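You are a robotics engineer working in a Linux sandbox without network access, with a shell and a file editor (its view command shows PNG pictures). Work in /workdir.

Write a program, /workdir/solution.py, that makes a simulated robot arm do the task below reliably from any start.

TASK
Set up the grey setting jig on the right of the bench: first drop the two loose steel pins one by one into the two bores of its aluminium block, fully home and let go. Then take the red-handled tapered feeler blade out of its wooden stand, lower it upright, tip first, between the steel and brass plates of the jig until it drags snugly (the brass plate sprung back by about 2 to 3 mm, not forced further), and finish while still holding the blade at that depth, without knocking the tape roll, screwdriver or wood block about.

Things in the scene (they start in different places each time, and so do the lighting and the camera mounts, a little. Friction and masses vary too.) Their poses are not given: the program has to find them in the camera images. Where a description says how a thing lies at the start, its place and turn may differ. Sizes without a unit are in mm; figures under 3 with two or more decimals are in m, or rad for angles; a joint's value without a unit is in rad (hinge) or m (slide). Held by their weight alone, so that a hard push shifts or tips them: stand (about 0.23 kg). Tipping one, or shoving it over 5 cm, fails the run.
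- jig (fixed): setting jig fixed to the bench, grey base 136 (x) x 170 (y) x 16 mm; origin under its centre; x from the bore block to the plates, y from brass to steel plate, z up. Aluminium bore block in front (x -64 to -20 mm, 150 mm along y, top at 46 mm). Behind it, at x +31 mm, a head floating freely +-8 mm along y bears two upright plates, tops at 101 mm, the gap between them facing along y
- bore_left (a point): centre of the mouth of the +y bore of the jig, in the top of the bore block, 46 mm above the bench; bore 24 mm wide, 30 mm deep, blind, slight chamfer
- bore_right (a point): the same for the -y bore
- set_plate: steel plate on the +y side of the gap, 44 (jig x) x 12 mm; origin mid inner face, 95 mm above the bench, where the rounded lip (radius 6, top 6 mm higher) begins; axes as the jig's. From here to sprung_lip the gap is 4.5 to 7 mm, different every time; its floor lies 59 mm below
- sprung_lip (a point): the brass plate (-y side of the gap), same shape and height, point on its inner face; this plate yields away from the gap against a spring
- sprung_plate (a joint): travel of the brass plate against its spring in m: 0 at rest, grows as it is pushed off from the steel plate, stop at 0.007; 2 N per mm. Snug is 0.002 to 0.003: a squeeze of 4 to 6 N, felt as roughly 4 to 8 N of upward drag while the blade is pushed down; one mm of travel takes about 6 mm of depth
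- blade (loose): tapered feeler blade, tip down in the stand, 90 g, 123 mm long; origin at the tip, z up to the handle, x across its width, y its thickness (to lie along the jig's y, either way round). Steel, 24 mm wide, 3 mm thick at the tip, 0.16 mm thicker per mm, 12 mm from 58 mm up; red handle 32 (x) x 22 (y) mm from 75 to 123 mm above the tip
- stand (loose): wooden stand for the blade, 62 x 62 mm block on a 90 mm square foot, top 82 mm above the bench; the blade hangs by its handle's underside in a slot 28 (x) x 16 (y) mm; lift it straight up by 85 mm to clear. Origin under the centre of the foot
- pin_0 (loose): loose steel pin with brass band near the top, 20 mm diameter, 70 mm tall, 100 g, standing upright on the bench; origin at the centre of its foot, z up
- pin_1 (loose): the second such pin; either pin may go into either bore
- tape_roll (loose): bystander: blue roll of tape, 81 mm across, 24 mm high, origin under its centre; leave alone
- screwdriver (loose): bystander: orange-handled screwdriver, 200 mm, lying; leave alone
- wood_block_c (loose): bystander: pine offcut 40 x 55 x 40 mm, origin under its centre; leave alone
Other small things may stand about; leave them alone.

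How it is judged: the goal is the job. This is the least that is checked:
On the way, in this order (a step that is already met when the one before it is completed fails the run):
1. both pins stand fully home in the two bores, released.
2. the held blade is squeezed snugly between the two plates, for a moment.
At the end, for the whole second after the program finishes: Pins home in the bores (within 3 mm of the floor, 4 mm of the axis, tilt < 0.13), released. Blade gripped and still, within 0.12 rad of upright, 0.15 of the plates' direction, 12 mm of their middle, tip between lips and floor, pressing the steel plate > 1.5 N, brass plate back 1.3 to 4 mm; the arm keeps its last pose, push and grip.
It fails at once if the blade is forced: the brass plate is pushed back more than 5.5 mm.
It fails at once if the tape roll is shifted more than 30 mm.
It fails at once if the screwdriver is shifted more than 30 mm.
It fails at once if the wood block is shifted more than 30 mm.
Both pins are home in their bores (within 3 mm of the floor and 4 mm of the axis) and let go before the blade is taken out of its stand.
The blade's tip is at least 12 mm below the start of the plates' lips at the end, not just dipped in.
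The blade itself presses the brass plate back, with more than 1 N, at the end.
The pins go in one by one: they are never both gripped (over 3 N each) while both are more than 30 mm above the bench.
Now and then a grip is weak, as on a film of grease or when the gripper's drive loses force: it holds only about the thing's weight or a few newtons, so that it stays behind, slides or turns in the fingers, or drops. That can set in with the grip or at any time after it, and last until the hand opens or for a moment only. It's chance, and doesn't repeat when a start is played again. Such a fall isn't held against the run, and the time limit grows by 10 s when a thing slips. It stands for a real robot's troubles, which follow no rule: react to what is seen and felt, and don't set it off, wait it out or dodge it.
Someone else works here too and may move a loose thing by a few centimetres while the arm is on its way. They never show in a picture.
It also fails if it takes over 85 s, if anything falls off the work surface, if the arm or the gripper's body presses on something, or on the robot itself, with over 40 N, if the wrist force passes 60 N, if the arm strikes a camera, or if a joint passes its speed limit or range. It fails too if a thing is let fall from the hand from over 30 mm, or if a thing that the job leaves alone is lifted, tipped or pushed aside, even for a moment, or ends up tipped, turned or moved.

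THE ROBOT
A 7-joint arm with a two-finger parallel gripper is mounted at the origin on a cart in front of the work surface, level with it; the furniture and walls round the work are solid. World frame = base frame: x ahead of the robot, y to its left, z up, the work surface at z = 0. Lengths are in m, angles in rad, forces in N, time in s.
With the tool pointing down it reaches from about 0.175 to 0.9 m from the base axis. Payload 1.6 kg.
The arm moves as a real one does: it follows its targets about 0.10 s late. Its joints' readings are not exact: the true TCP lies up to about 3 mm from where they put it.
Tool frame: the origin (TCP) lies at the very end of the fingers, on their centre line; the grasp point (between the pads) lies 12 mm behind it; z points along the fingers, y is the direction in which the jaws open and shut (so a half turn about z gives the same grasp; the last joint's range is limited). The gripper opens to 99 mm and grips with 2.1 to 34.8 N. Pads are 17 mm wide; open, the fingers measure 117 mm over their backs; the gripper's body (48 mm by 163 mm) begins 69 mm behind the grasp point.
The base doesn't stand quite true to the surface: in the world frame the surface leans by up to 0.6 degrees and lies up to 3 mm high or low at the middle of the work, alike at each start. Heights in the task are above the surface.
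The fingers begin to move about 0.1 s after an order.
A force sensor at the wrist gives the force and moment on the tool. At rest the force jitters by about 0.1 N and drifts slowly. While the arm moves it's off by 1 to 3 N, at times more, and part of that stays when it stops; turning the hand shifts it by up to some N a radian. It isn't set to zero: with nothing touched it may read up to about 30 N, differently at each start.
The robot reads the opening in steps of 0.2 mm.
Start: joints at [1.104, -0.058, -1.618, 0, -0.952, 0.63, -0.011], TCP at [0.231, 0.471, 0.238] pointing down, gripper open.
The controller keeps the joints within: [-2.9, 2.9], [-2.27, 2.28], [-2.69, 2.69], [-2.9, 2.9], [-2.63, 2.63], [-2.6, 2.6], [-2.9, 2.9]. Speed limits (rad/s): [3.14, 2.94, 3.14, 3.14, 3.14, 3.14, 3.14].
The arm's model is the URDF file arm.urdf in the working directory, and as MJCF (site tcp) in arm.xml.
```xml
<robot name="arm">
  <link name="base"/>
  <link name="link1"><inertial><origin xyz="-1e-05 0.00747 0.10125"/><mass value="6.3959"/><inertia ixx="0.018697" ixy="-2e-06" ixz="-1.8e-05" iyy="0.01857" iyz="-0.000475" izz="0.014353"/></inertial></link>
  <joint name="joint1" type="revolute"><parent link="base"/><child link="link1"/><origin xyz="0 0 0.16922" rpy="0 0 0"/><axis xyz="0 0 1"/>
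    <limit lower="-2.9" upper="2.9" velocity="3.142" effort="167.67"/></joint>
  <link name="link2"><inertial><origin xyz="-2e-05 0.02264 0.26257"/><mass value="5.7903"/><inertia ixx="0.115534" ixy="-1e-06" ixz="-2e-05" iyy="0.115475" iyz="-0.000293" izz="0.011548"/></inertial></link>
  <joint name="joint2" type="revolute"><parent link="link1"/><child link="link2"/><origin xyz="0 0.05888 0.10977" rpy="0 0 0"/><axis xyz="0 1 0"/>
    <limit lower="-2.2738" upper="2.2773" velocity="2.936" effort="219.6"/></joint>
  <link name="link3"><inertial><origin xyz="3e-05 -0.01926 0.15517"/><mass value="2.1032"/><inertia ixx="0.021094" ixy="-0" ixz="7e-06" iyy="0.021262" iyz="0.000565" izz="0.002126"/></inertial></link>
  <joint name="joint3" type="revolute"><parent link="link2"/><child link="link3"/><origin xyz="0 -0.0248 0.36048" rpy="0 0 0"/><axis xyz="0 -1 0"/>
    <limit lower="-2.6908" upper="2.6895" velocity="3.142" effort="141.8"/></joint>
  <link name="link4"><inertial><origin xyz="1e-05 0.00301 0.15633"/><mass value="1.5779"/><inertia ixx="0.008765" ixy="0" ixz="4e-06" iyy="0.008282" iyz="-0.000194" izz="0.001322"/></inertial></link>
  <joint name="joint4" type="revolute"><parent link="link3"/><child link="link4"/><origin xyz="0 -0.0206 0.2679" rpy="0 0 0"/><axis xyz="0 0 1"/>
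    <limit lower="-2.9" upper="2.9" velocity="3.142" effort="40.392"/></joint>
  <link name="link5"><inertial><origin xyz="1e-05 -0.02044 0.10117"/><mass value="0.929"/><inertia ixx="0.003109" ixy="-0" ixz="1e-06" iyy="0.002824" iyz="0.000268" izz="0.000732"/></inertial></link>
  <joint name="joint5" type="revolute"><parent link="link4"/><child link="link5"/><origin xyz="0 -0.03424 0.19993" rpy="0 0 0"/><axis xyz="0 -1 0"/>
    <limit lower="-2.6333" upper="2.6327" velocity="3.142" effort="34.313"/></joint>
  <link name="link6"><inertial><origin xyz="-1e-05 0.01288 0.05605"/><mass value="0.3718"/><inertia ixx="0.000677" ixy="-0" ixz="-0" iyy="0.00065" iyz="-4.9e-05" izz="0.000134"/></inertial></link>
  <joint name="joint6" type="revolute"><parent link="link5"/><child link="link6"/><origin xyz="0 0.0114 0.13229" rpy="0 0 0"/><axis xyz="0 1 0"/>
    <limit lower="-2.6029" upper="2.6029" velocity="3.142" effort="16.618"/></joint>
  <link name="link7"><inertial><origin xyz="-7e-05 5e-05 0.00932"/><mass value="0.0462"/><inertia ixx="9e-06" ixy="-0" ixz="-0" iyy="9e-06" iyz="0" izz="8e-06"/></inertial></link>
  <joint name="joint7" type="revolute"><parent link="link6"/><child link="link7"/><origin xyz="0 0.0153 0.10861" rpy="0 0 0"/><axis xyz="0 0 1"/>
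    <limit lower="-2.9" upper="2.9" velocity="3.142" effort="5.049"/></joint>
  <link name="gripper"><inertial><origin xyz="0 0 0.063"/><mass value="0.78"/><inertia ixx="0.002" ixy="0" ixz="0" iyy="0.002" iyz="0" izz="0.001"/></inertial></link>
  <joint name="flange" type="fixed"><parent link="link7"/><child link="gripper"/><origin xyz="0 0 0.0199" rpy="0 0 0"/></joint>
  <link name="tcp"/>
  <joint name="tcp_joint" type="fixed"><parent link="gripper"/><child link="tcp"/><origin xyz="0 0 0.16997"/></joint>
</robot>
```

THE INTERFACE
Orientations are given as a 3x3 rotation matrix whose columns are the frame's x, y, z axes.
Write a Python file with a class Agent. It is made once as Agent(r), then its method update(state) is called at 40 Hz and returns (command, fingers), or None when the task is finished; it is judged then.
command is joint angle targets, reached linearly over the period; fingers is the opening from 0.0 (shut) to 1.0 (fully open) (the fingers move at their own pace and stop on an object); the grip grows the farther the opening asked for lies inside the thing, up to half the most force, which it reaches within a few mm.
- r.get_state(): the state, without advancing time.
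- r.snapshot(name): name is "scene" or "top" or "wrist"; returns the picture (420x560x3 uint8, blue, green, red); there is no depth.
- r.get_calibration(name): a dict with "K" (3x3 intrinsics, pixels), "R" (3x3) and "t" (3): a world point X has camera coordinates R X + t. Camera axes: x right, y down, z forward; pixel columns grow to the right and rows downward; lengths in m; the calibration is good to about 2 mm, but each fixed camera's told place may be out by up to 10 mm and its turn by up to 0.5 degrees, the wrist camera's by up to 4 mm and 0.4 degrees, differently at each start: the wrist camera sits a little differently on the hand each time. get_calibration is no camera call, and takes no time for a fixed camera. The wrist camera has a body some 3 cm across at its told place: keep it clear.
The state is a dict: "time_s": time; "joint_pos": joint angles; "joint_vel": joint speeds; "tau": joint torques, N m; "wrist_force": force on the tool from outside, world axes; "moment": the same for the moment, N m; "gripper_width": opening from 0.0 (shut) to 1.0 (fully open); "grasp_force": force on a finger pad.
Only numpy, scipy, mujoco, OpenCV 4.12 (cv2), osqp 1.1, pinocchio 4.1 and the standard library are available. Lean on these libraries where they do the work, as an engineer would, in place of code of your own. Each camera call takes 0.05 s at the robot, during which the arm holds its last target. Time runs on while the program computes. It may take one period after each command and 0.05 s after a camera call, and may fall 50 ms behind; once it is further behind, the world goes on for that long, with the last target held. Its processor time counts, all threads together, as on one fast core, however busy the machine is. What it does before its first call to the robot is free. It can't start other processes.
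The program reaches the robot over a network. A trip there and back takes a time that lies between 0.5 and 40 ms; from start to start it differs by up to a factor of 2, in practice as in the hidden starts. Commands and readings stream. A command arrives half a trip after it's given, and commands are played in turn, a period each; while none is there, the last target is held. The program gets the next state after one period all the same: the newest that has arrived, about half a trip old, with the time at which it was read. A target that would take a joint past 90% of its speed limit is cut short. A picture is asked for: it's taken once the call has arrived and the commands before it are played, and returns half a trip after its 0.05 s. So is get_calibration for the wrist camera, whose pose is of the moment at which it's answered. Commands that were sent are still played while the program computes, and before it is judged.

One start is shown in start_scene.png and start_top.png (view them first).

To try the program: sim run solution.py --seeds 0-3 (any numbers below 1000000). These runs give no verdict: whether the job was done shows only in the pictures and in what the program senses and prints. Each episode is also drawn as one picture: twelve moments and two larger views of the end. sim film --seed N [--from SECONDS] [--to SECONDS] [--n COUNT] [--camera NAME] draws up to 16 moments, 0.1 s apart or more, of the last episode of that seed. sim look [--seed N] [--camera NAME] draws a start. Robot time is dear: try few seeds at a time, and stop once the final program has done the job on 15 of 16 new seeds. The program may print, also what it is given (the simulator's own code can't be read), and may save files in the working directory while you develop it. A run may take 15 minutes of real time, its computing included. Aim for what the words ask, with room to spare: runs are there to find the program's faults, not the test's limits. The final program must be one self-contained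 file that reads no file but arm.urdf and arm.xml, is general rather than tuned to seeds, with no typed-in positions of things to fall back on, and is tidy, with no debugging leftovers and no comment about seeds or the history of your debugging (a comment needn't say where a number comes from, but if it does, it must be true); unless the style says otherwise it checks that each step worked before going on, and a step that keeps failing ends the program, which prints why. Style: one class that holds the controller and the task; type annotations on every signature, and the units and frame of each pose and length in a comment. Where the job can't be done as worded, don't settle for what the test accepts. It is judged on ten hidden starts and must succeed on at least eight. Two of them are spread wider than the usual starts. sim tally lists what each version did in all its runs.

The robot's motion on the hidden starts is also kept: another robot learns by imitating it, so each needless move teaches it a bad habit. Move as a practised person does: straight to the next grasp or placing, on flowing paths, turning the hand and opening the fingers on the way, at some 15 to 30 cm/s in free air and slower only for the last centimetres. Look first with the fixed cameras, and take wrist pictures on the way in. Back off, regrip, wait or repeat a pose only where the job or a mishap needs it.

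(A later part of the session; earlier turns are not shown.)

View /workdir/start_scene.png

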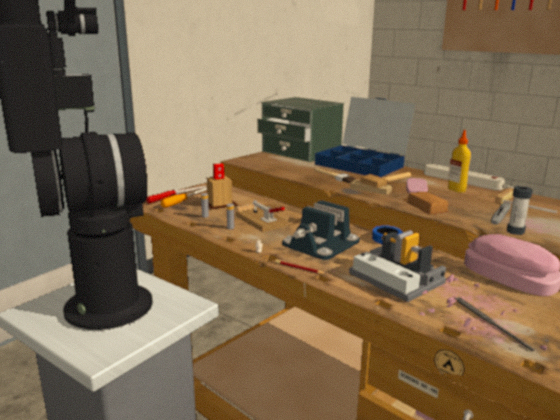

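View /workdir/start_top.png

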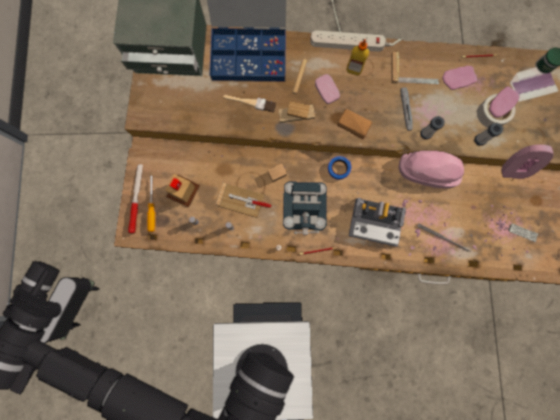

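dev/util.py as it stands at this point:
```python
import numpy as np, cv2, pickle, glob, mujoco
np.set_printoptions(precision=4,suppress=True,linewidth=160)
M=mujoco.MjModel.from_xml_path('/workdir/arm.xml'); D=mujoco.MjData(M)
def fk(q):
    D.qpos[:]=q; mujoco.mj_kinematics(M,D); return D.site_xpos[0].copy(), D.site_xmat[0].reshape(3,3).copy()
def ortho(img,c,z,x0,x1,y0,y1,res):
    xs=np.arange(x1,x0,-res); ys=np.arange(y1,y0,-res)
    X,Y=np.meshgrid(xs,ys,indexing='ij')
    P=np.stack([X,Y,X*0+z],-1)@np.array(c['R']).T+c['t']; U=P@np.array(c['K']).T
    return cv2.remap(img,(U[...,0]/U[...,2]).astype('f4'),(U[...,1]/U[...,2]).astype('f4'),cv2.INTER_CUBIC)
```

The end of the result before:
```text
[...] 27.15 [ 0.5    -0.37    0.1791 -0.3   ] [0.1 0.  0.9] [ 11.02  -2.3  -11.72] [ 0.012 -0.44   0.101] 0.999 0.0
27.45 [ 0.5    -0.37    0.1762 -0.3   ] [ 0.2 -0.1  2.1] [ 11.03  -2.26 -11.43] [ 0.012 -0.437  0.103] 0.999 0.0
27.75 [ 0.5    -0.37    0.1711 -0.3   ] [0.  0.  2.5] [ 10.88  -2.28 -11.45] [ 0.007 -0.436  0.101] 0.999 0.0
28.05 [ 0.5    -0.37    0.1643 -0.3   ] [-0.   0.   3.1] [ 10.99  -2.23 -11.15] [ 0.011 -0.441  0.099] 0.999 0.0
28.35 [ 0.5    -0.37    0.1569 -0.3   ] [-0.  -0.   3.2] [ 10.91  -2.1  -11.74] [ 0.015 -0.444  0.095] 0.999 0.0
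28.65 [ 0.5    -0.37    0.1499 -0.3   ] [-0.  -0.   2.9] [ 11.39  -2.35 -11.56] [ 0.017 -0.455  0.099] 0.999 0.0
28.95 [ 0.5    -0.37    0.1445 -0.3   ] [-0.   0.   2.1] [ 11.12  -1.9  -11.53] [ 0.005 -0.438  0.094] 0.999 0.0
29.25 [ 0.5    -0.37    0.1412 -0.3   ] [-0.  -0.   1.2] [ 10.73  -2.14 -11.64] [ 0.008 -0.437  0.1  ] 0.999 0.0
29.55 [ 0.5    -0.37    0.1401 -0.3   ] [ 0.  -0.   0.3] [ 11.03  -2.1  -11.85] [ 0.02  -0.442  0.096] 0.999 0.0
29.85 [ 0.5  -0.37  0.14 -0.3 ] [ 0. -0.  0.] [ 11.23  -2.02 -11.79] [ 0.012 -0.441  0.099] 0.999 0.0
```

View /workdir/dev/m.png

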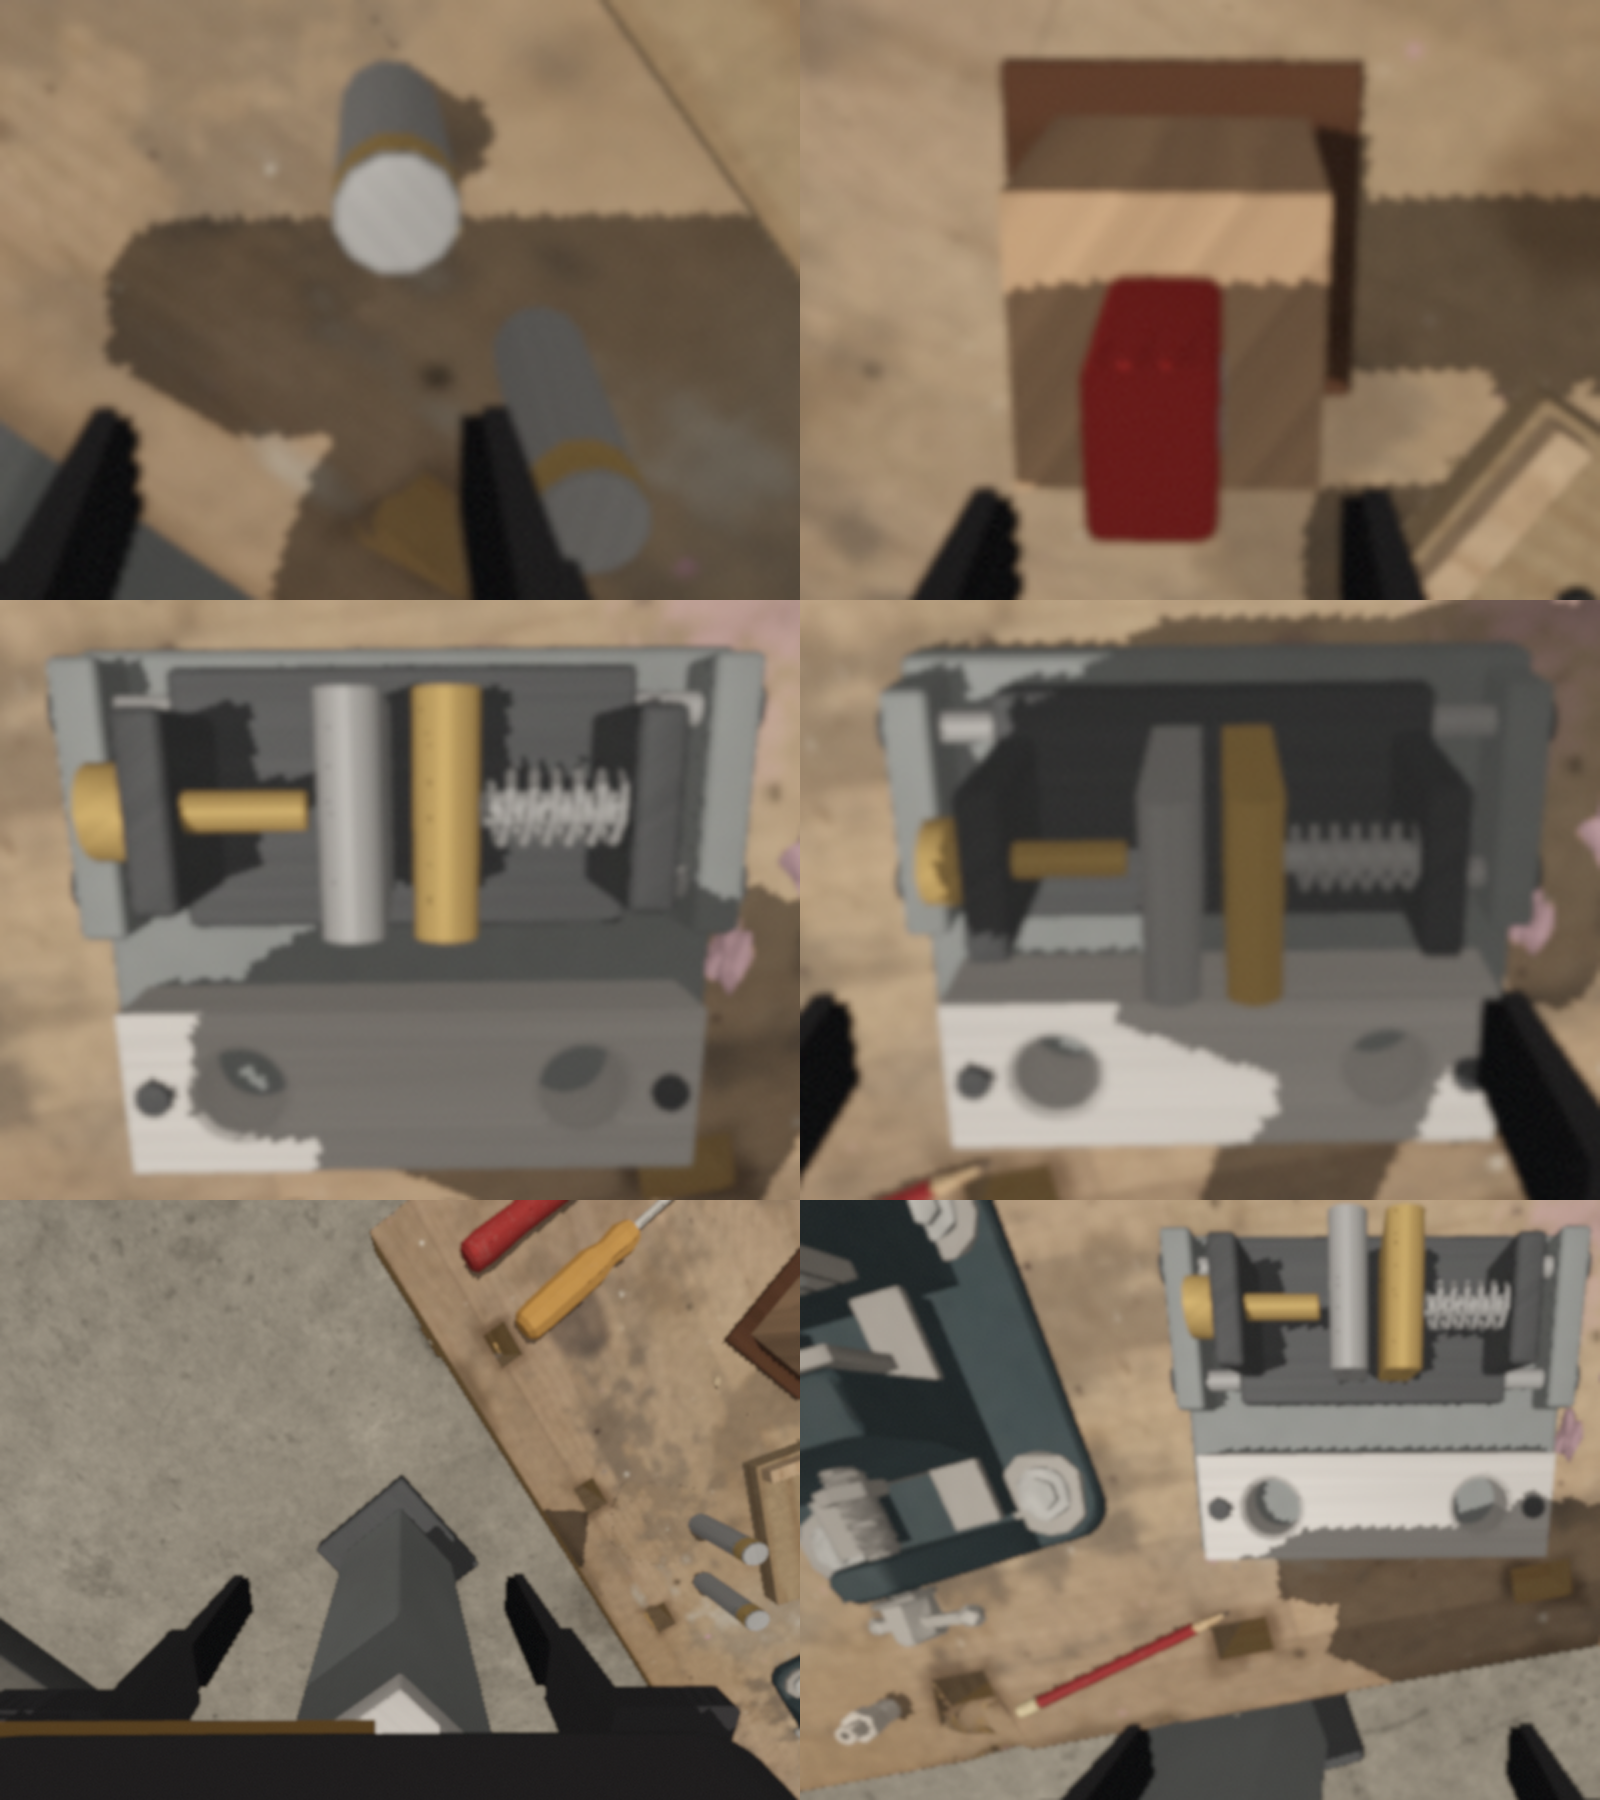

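```bash
cd /workdir; cat > dev/ba.py <<'E'
import sys; sys.path.insert(0,'/workdir/dev')
from util import *
from scipy.spatial.transform import Rotation as Rot
from scipy.optimize import least_squares
log,pics=pickle.load(open('dev/data/explore0.pkl','rb'))
K=pics[0]['c']['K']
st=[p for p in pics if p['tag']!='mv']
L=[]
for p in st:
    x,R=fk(p['s'][2]['joint_pos']); c=p['c']; L.append(np.r_[R.T@(-c['R'].T@c['t']-x), Rot.from_matrix(R.T@c['R'].T).as_rotvec()])
L=np.array(L); print(L.mean(0).tolist(),L.std(0)); c0=L.mean(0)[:3]; R0=Rot.from_rotvec(L.mean(0)[3:]).as_matrix(); print(R0)
sift=cv2.SIFT_create(contrastThreshold=0.012)
for p in pics:
    g=cv2.cvtColor(p['im'],6); m=cv2.erode((g>40).astype('u1'),np.ones((9,9))); m[335:]=0
    kp,p['d']=sift.detectAndCompute(g,m); p['k']=np.array([k.pt for k in kp])-0.25
def cam(q,v):
    x,R=q; return x+R@(c0+v[:3]), R@R0@Rot.from_rotvec(v[3:6]).as_matrix()
def rays(u,v):
    n=(u-K[:2,2])/(K[0,0]*(1+v[7])); r2=(n**2).sum(1,keepdims=True); n=n*(1+v[6]*r2+v[8]*r2**2); d=np.c_[n,np.ones(len(n))]; return d/np.linalg.norm(d,axis=1,keepdims=True)
def onplane(q,u,v):
    c,R=cam(q,v); d=rays(u,v)@R.T; n=np.array([-v[10],-v[11],1]); t=(v[9]-0.5*v[10]-c@n)/(d@n); return c+d*t[:,None]
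for p in pics: p['q']=fk(np.mean([s['joint_pos'] for s in p['s']],0))
bf=cv2.BFMatcher()
def match(a,b,v,th):
    m=[x for x,y in bf.knnMatch(a['d'],b['d'],k=2) if x.distance<.7*y.distance]
    if len(m)<5: return None
    ua=a['k'][[x.queryIdx for x in m]]; ub=b['k'][[x.trainIdx for x in m]]
    ok=np.linalg.norm(onplane(a['q'],ua,v)-onplane(b['q'],ub,v),axis=1)<th
    return (a,b,ua[ok],ub[ok]) if ok.sum()>5 else None
v=np.zeros(12)
P=[m for i,a in enumerate(st) for b in st[:i] if (m:=match(a,b,v,.02))]
print(len(P),sum(len(p[2]) for p in P))
for free in ([0,1,2,3,4,5,9,10,11],range(12),[0,1,2,3,4,5,6,7,9,10,11],[0,1,2,3,4,5,6,9,10,11]):
    free=list(free)
    def res(w):
        v=np.zeros(12); v[free]=w
        return np.concatenate([(onplane(a['q'],ua,v)-onplane(b['q'],ub,v))[:,:2].ravel() for a,b,ua,ub in P])*1000
    s=least_squares(res,np.zeros(len(free)),loss='soft_l1',f_scale=.5,x_scale='jac')
    s=least_squares(res,s.x,loss='cauchy',f_scale=.5,x_scale='jac'); v=np.zeros(12); v[free]=s.x; print(v,np.median(abs(s.fun)),s.cost)
T=np.array([l[0]['time_s'] for l in log]+[s['time_s'] for p in pics for s in p['s']]); Q=np.array([l[0]['joint_pos'] for l in log]+[s['joint_pos'] for p in pics for s in p['s']]); o=np.argsort(T); T=T[o];Q=Q[o]
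for p in pics:
    if p['tag']!='mv': continue
    PP=[m for b in st if (m:=match(p,b,v,.02))]; t0=p['s'][0]['time_s']; e=[]
    dts=np.arange(-.08,.1,.002)
    for dt in dts:
        q=fk([np.interp(t0+dt,T,Q[:,j]) for j in range(7)])
        e.append(np.median(np.concatenate([np.linalg.norm(onplane(q,ua,v)-onplane(b['q'],ub,v),axis=1) for a,b,ua,ub in PP])))
    print([round(s['time_s']-t0,4) for s in p['s']],dts[np.argmin(e)].round(3),min(e))
E
python3 dev/ba.py
python3 - <<'E'
import sys; sys.path.insert(0,'/workdir/dev')
from util import *
out=[pickle.load(open(f,'rb'))['wrist'][0] for f in sorted(glob.glob('/workdir/dev/data/start*'))]
g=lambda a:(255*(a/255.)**.5).astype('u1')
cv2.imwrite('/workdir/dev/m.png',np.vstack([cv2.resize(g(o[245:]),None,fx=3,fy=3,interpolation=cv2.INTER_CUBIC) for o in out[3:6]]))
E
```

View /workdir/dev/m.png

```text
[-0.08268454088569555, -0.009252392455066757, -0.15036790310025924, -0.2452514072674001, 0.2442511570031876, -1.5569152700422877] [0. 0. 0. 0. 0. 0.]
[[ 0.0001  0.9518  0.3068]
 [-1.     -0.0001  0.0006]
 [ 0.0006 -0.3068  0.9518]]
57 4038
[-0.0051  0.0012  0.0689 -0.0054  0.0084  0.001   0.      0.      0.     -0.0715  0.0114  0.0031] 0.3838300591241378 1183.4002322598933
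[-0.0048  0.0008  0.0459 -0.0058  0.0073  0.0009  0.009  -0.0019 -0.004  -0.0468  0.0107  0.003 ] 0.37418452190912666 1161.1354611308861
[-0.0048  0.0009  0.0546 -0.0058  0.0073  0.0009  0.0046 -0.0027  0.     -0.0556  0.0107  0.003 ] 0.37247318829294884 1162.5185180458964
[-0.0049  0.001   0.0604 -0.0057  0.0077  0.0008  0.0047  0.      0.     -0.0621  0.0114  0.0028] 0.3789715821733153 1167.5373806963437
[0.0, 0.0667, 0.0833] 0.018 0.0006195607257791908
[0.0, 0.075, 0.0917] 0.02 0.0005972261335139645
[0.0, 0.0666, 0.0833] 0.016 0.0006374809432260052
[0.0, 0.075, 0.0917] 0.016 0.00069765670717375
[0.0, 0.0666, 0.0833] 0.016 0.0007113325527456632
[0.0, 0.075, 0.0917] 0.026 0.0010130902769482763
[0.0, 0.0666, 0.0833] 0.016 0.0007896693222279462
[0.0, 0.0667, 0.0833] 0.016 0.0007753198695402815
```

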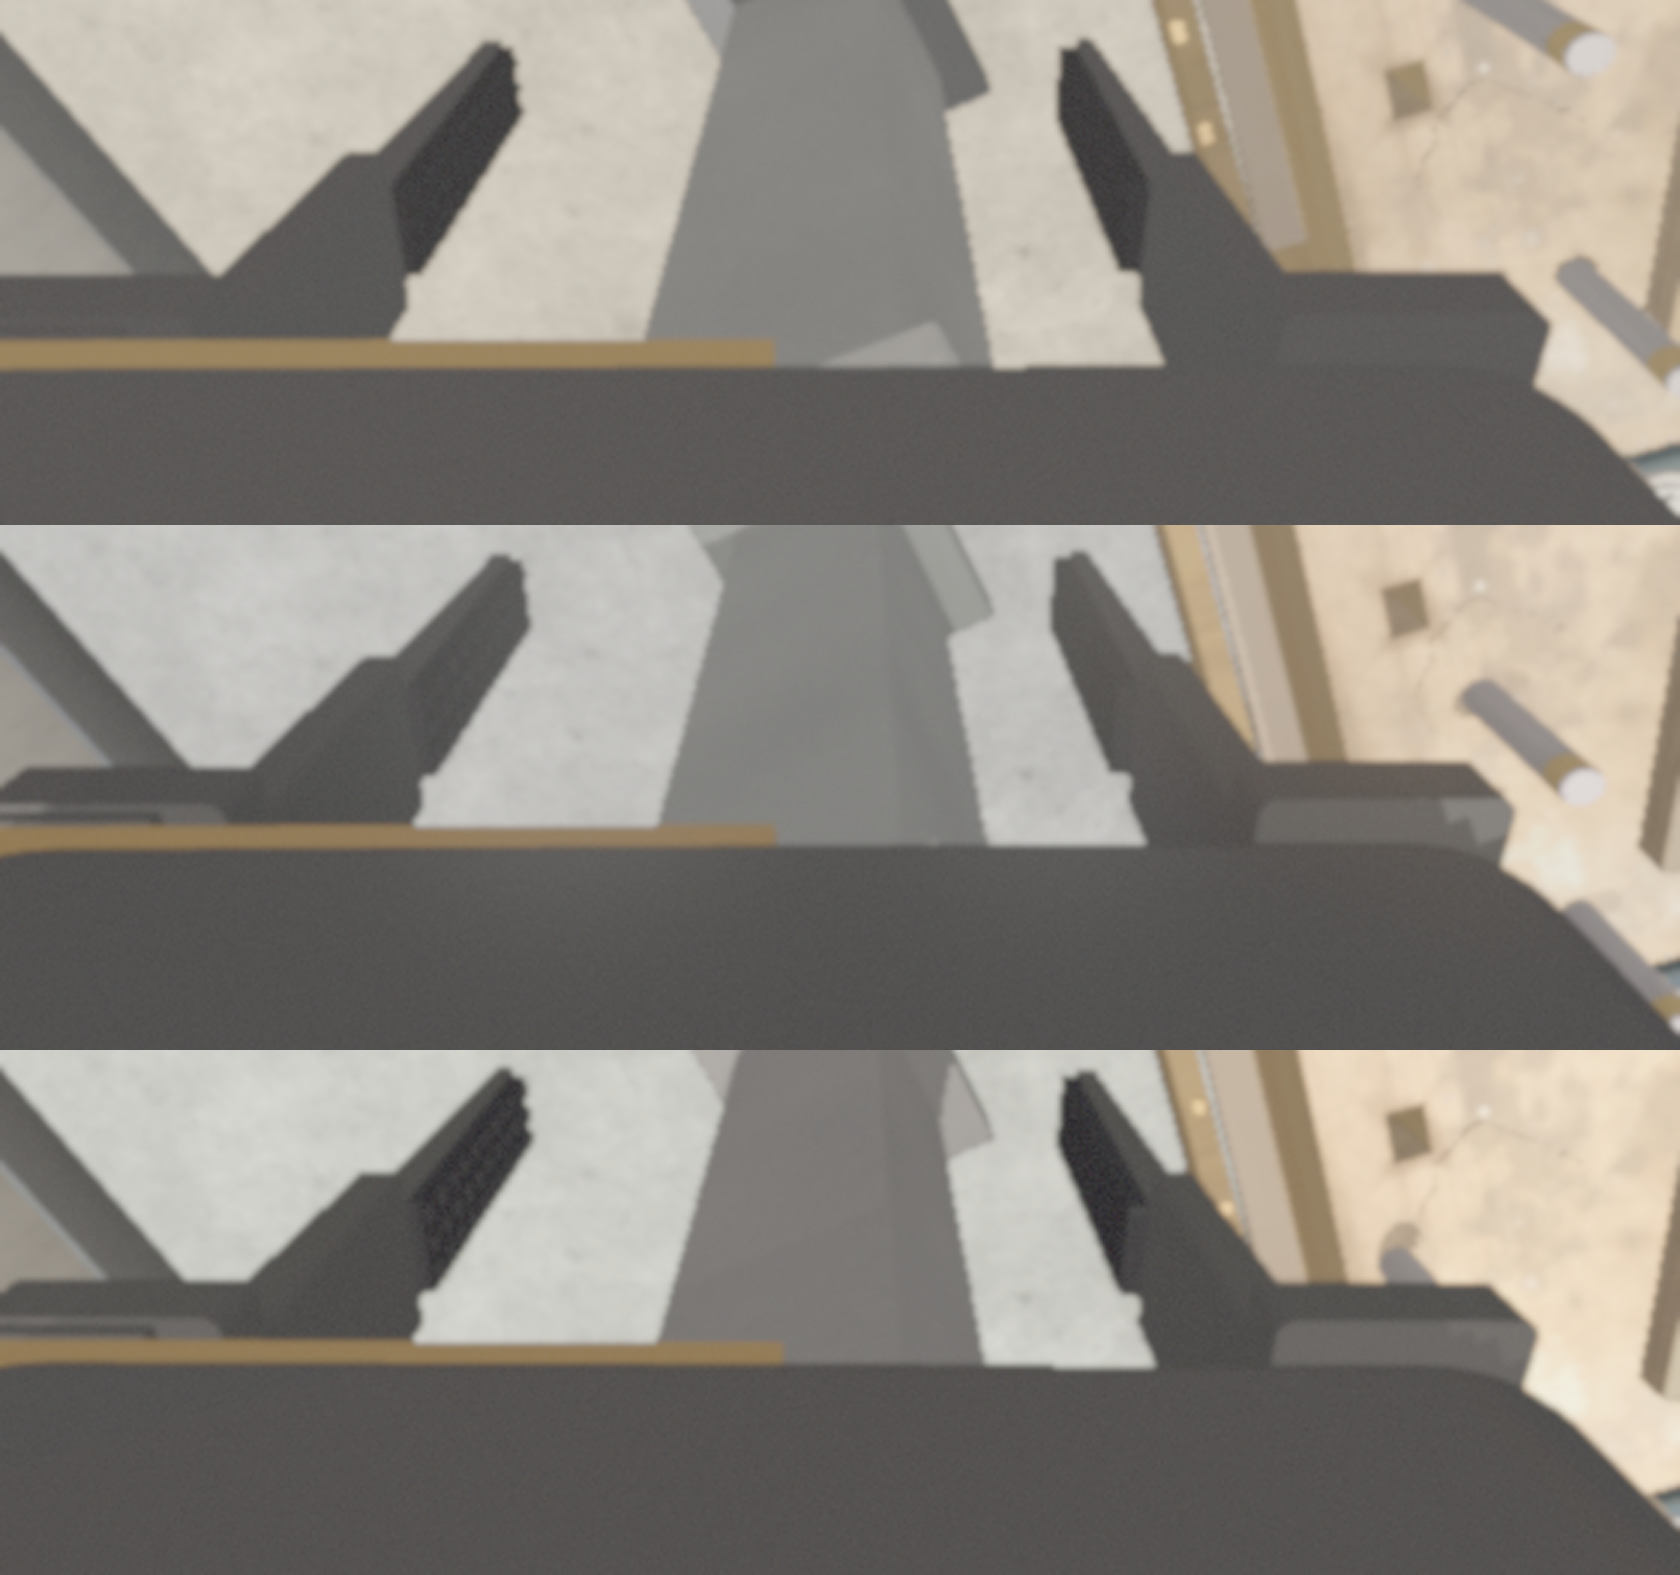

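```bash
cd /workdir; python3 - <<'E'
import sys; sys.path.insert(0,'/workdir/dev')
from util import *
log,pics=pickle.load(open('dev/data/explore0.pkl','rb'))
o=[p for p in pics if p['tag']!='mv']
g=lambda a:(255*(a/255.)**.5).astype('u1')
print([o[i]['s'][1]['gripper_width'] for i in (0,6,8)])
cv2.imwrite('/workdir/dev/m.png',np.vstack([cv2.resize(g(o[i]['im'][250:400]),None,fx=3,fy=3,interpolation=cv2.INTER_CUBIC) for i in (0,6,8)]))
E
```

View /workdir/dev/m.png

```text
[0.9992433414043583, 0.45036319612590797, 0.20016142050040356]
```

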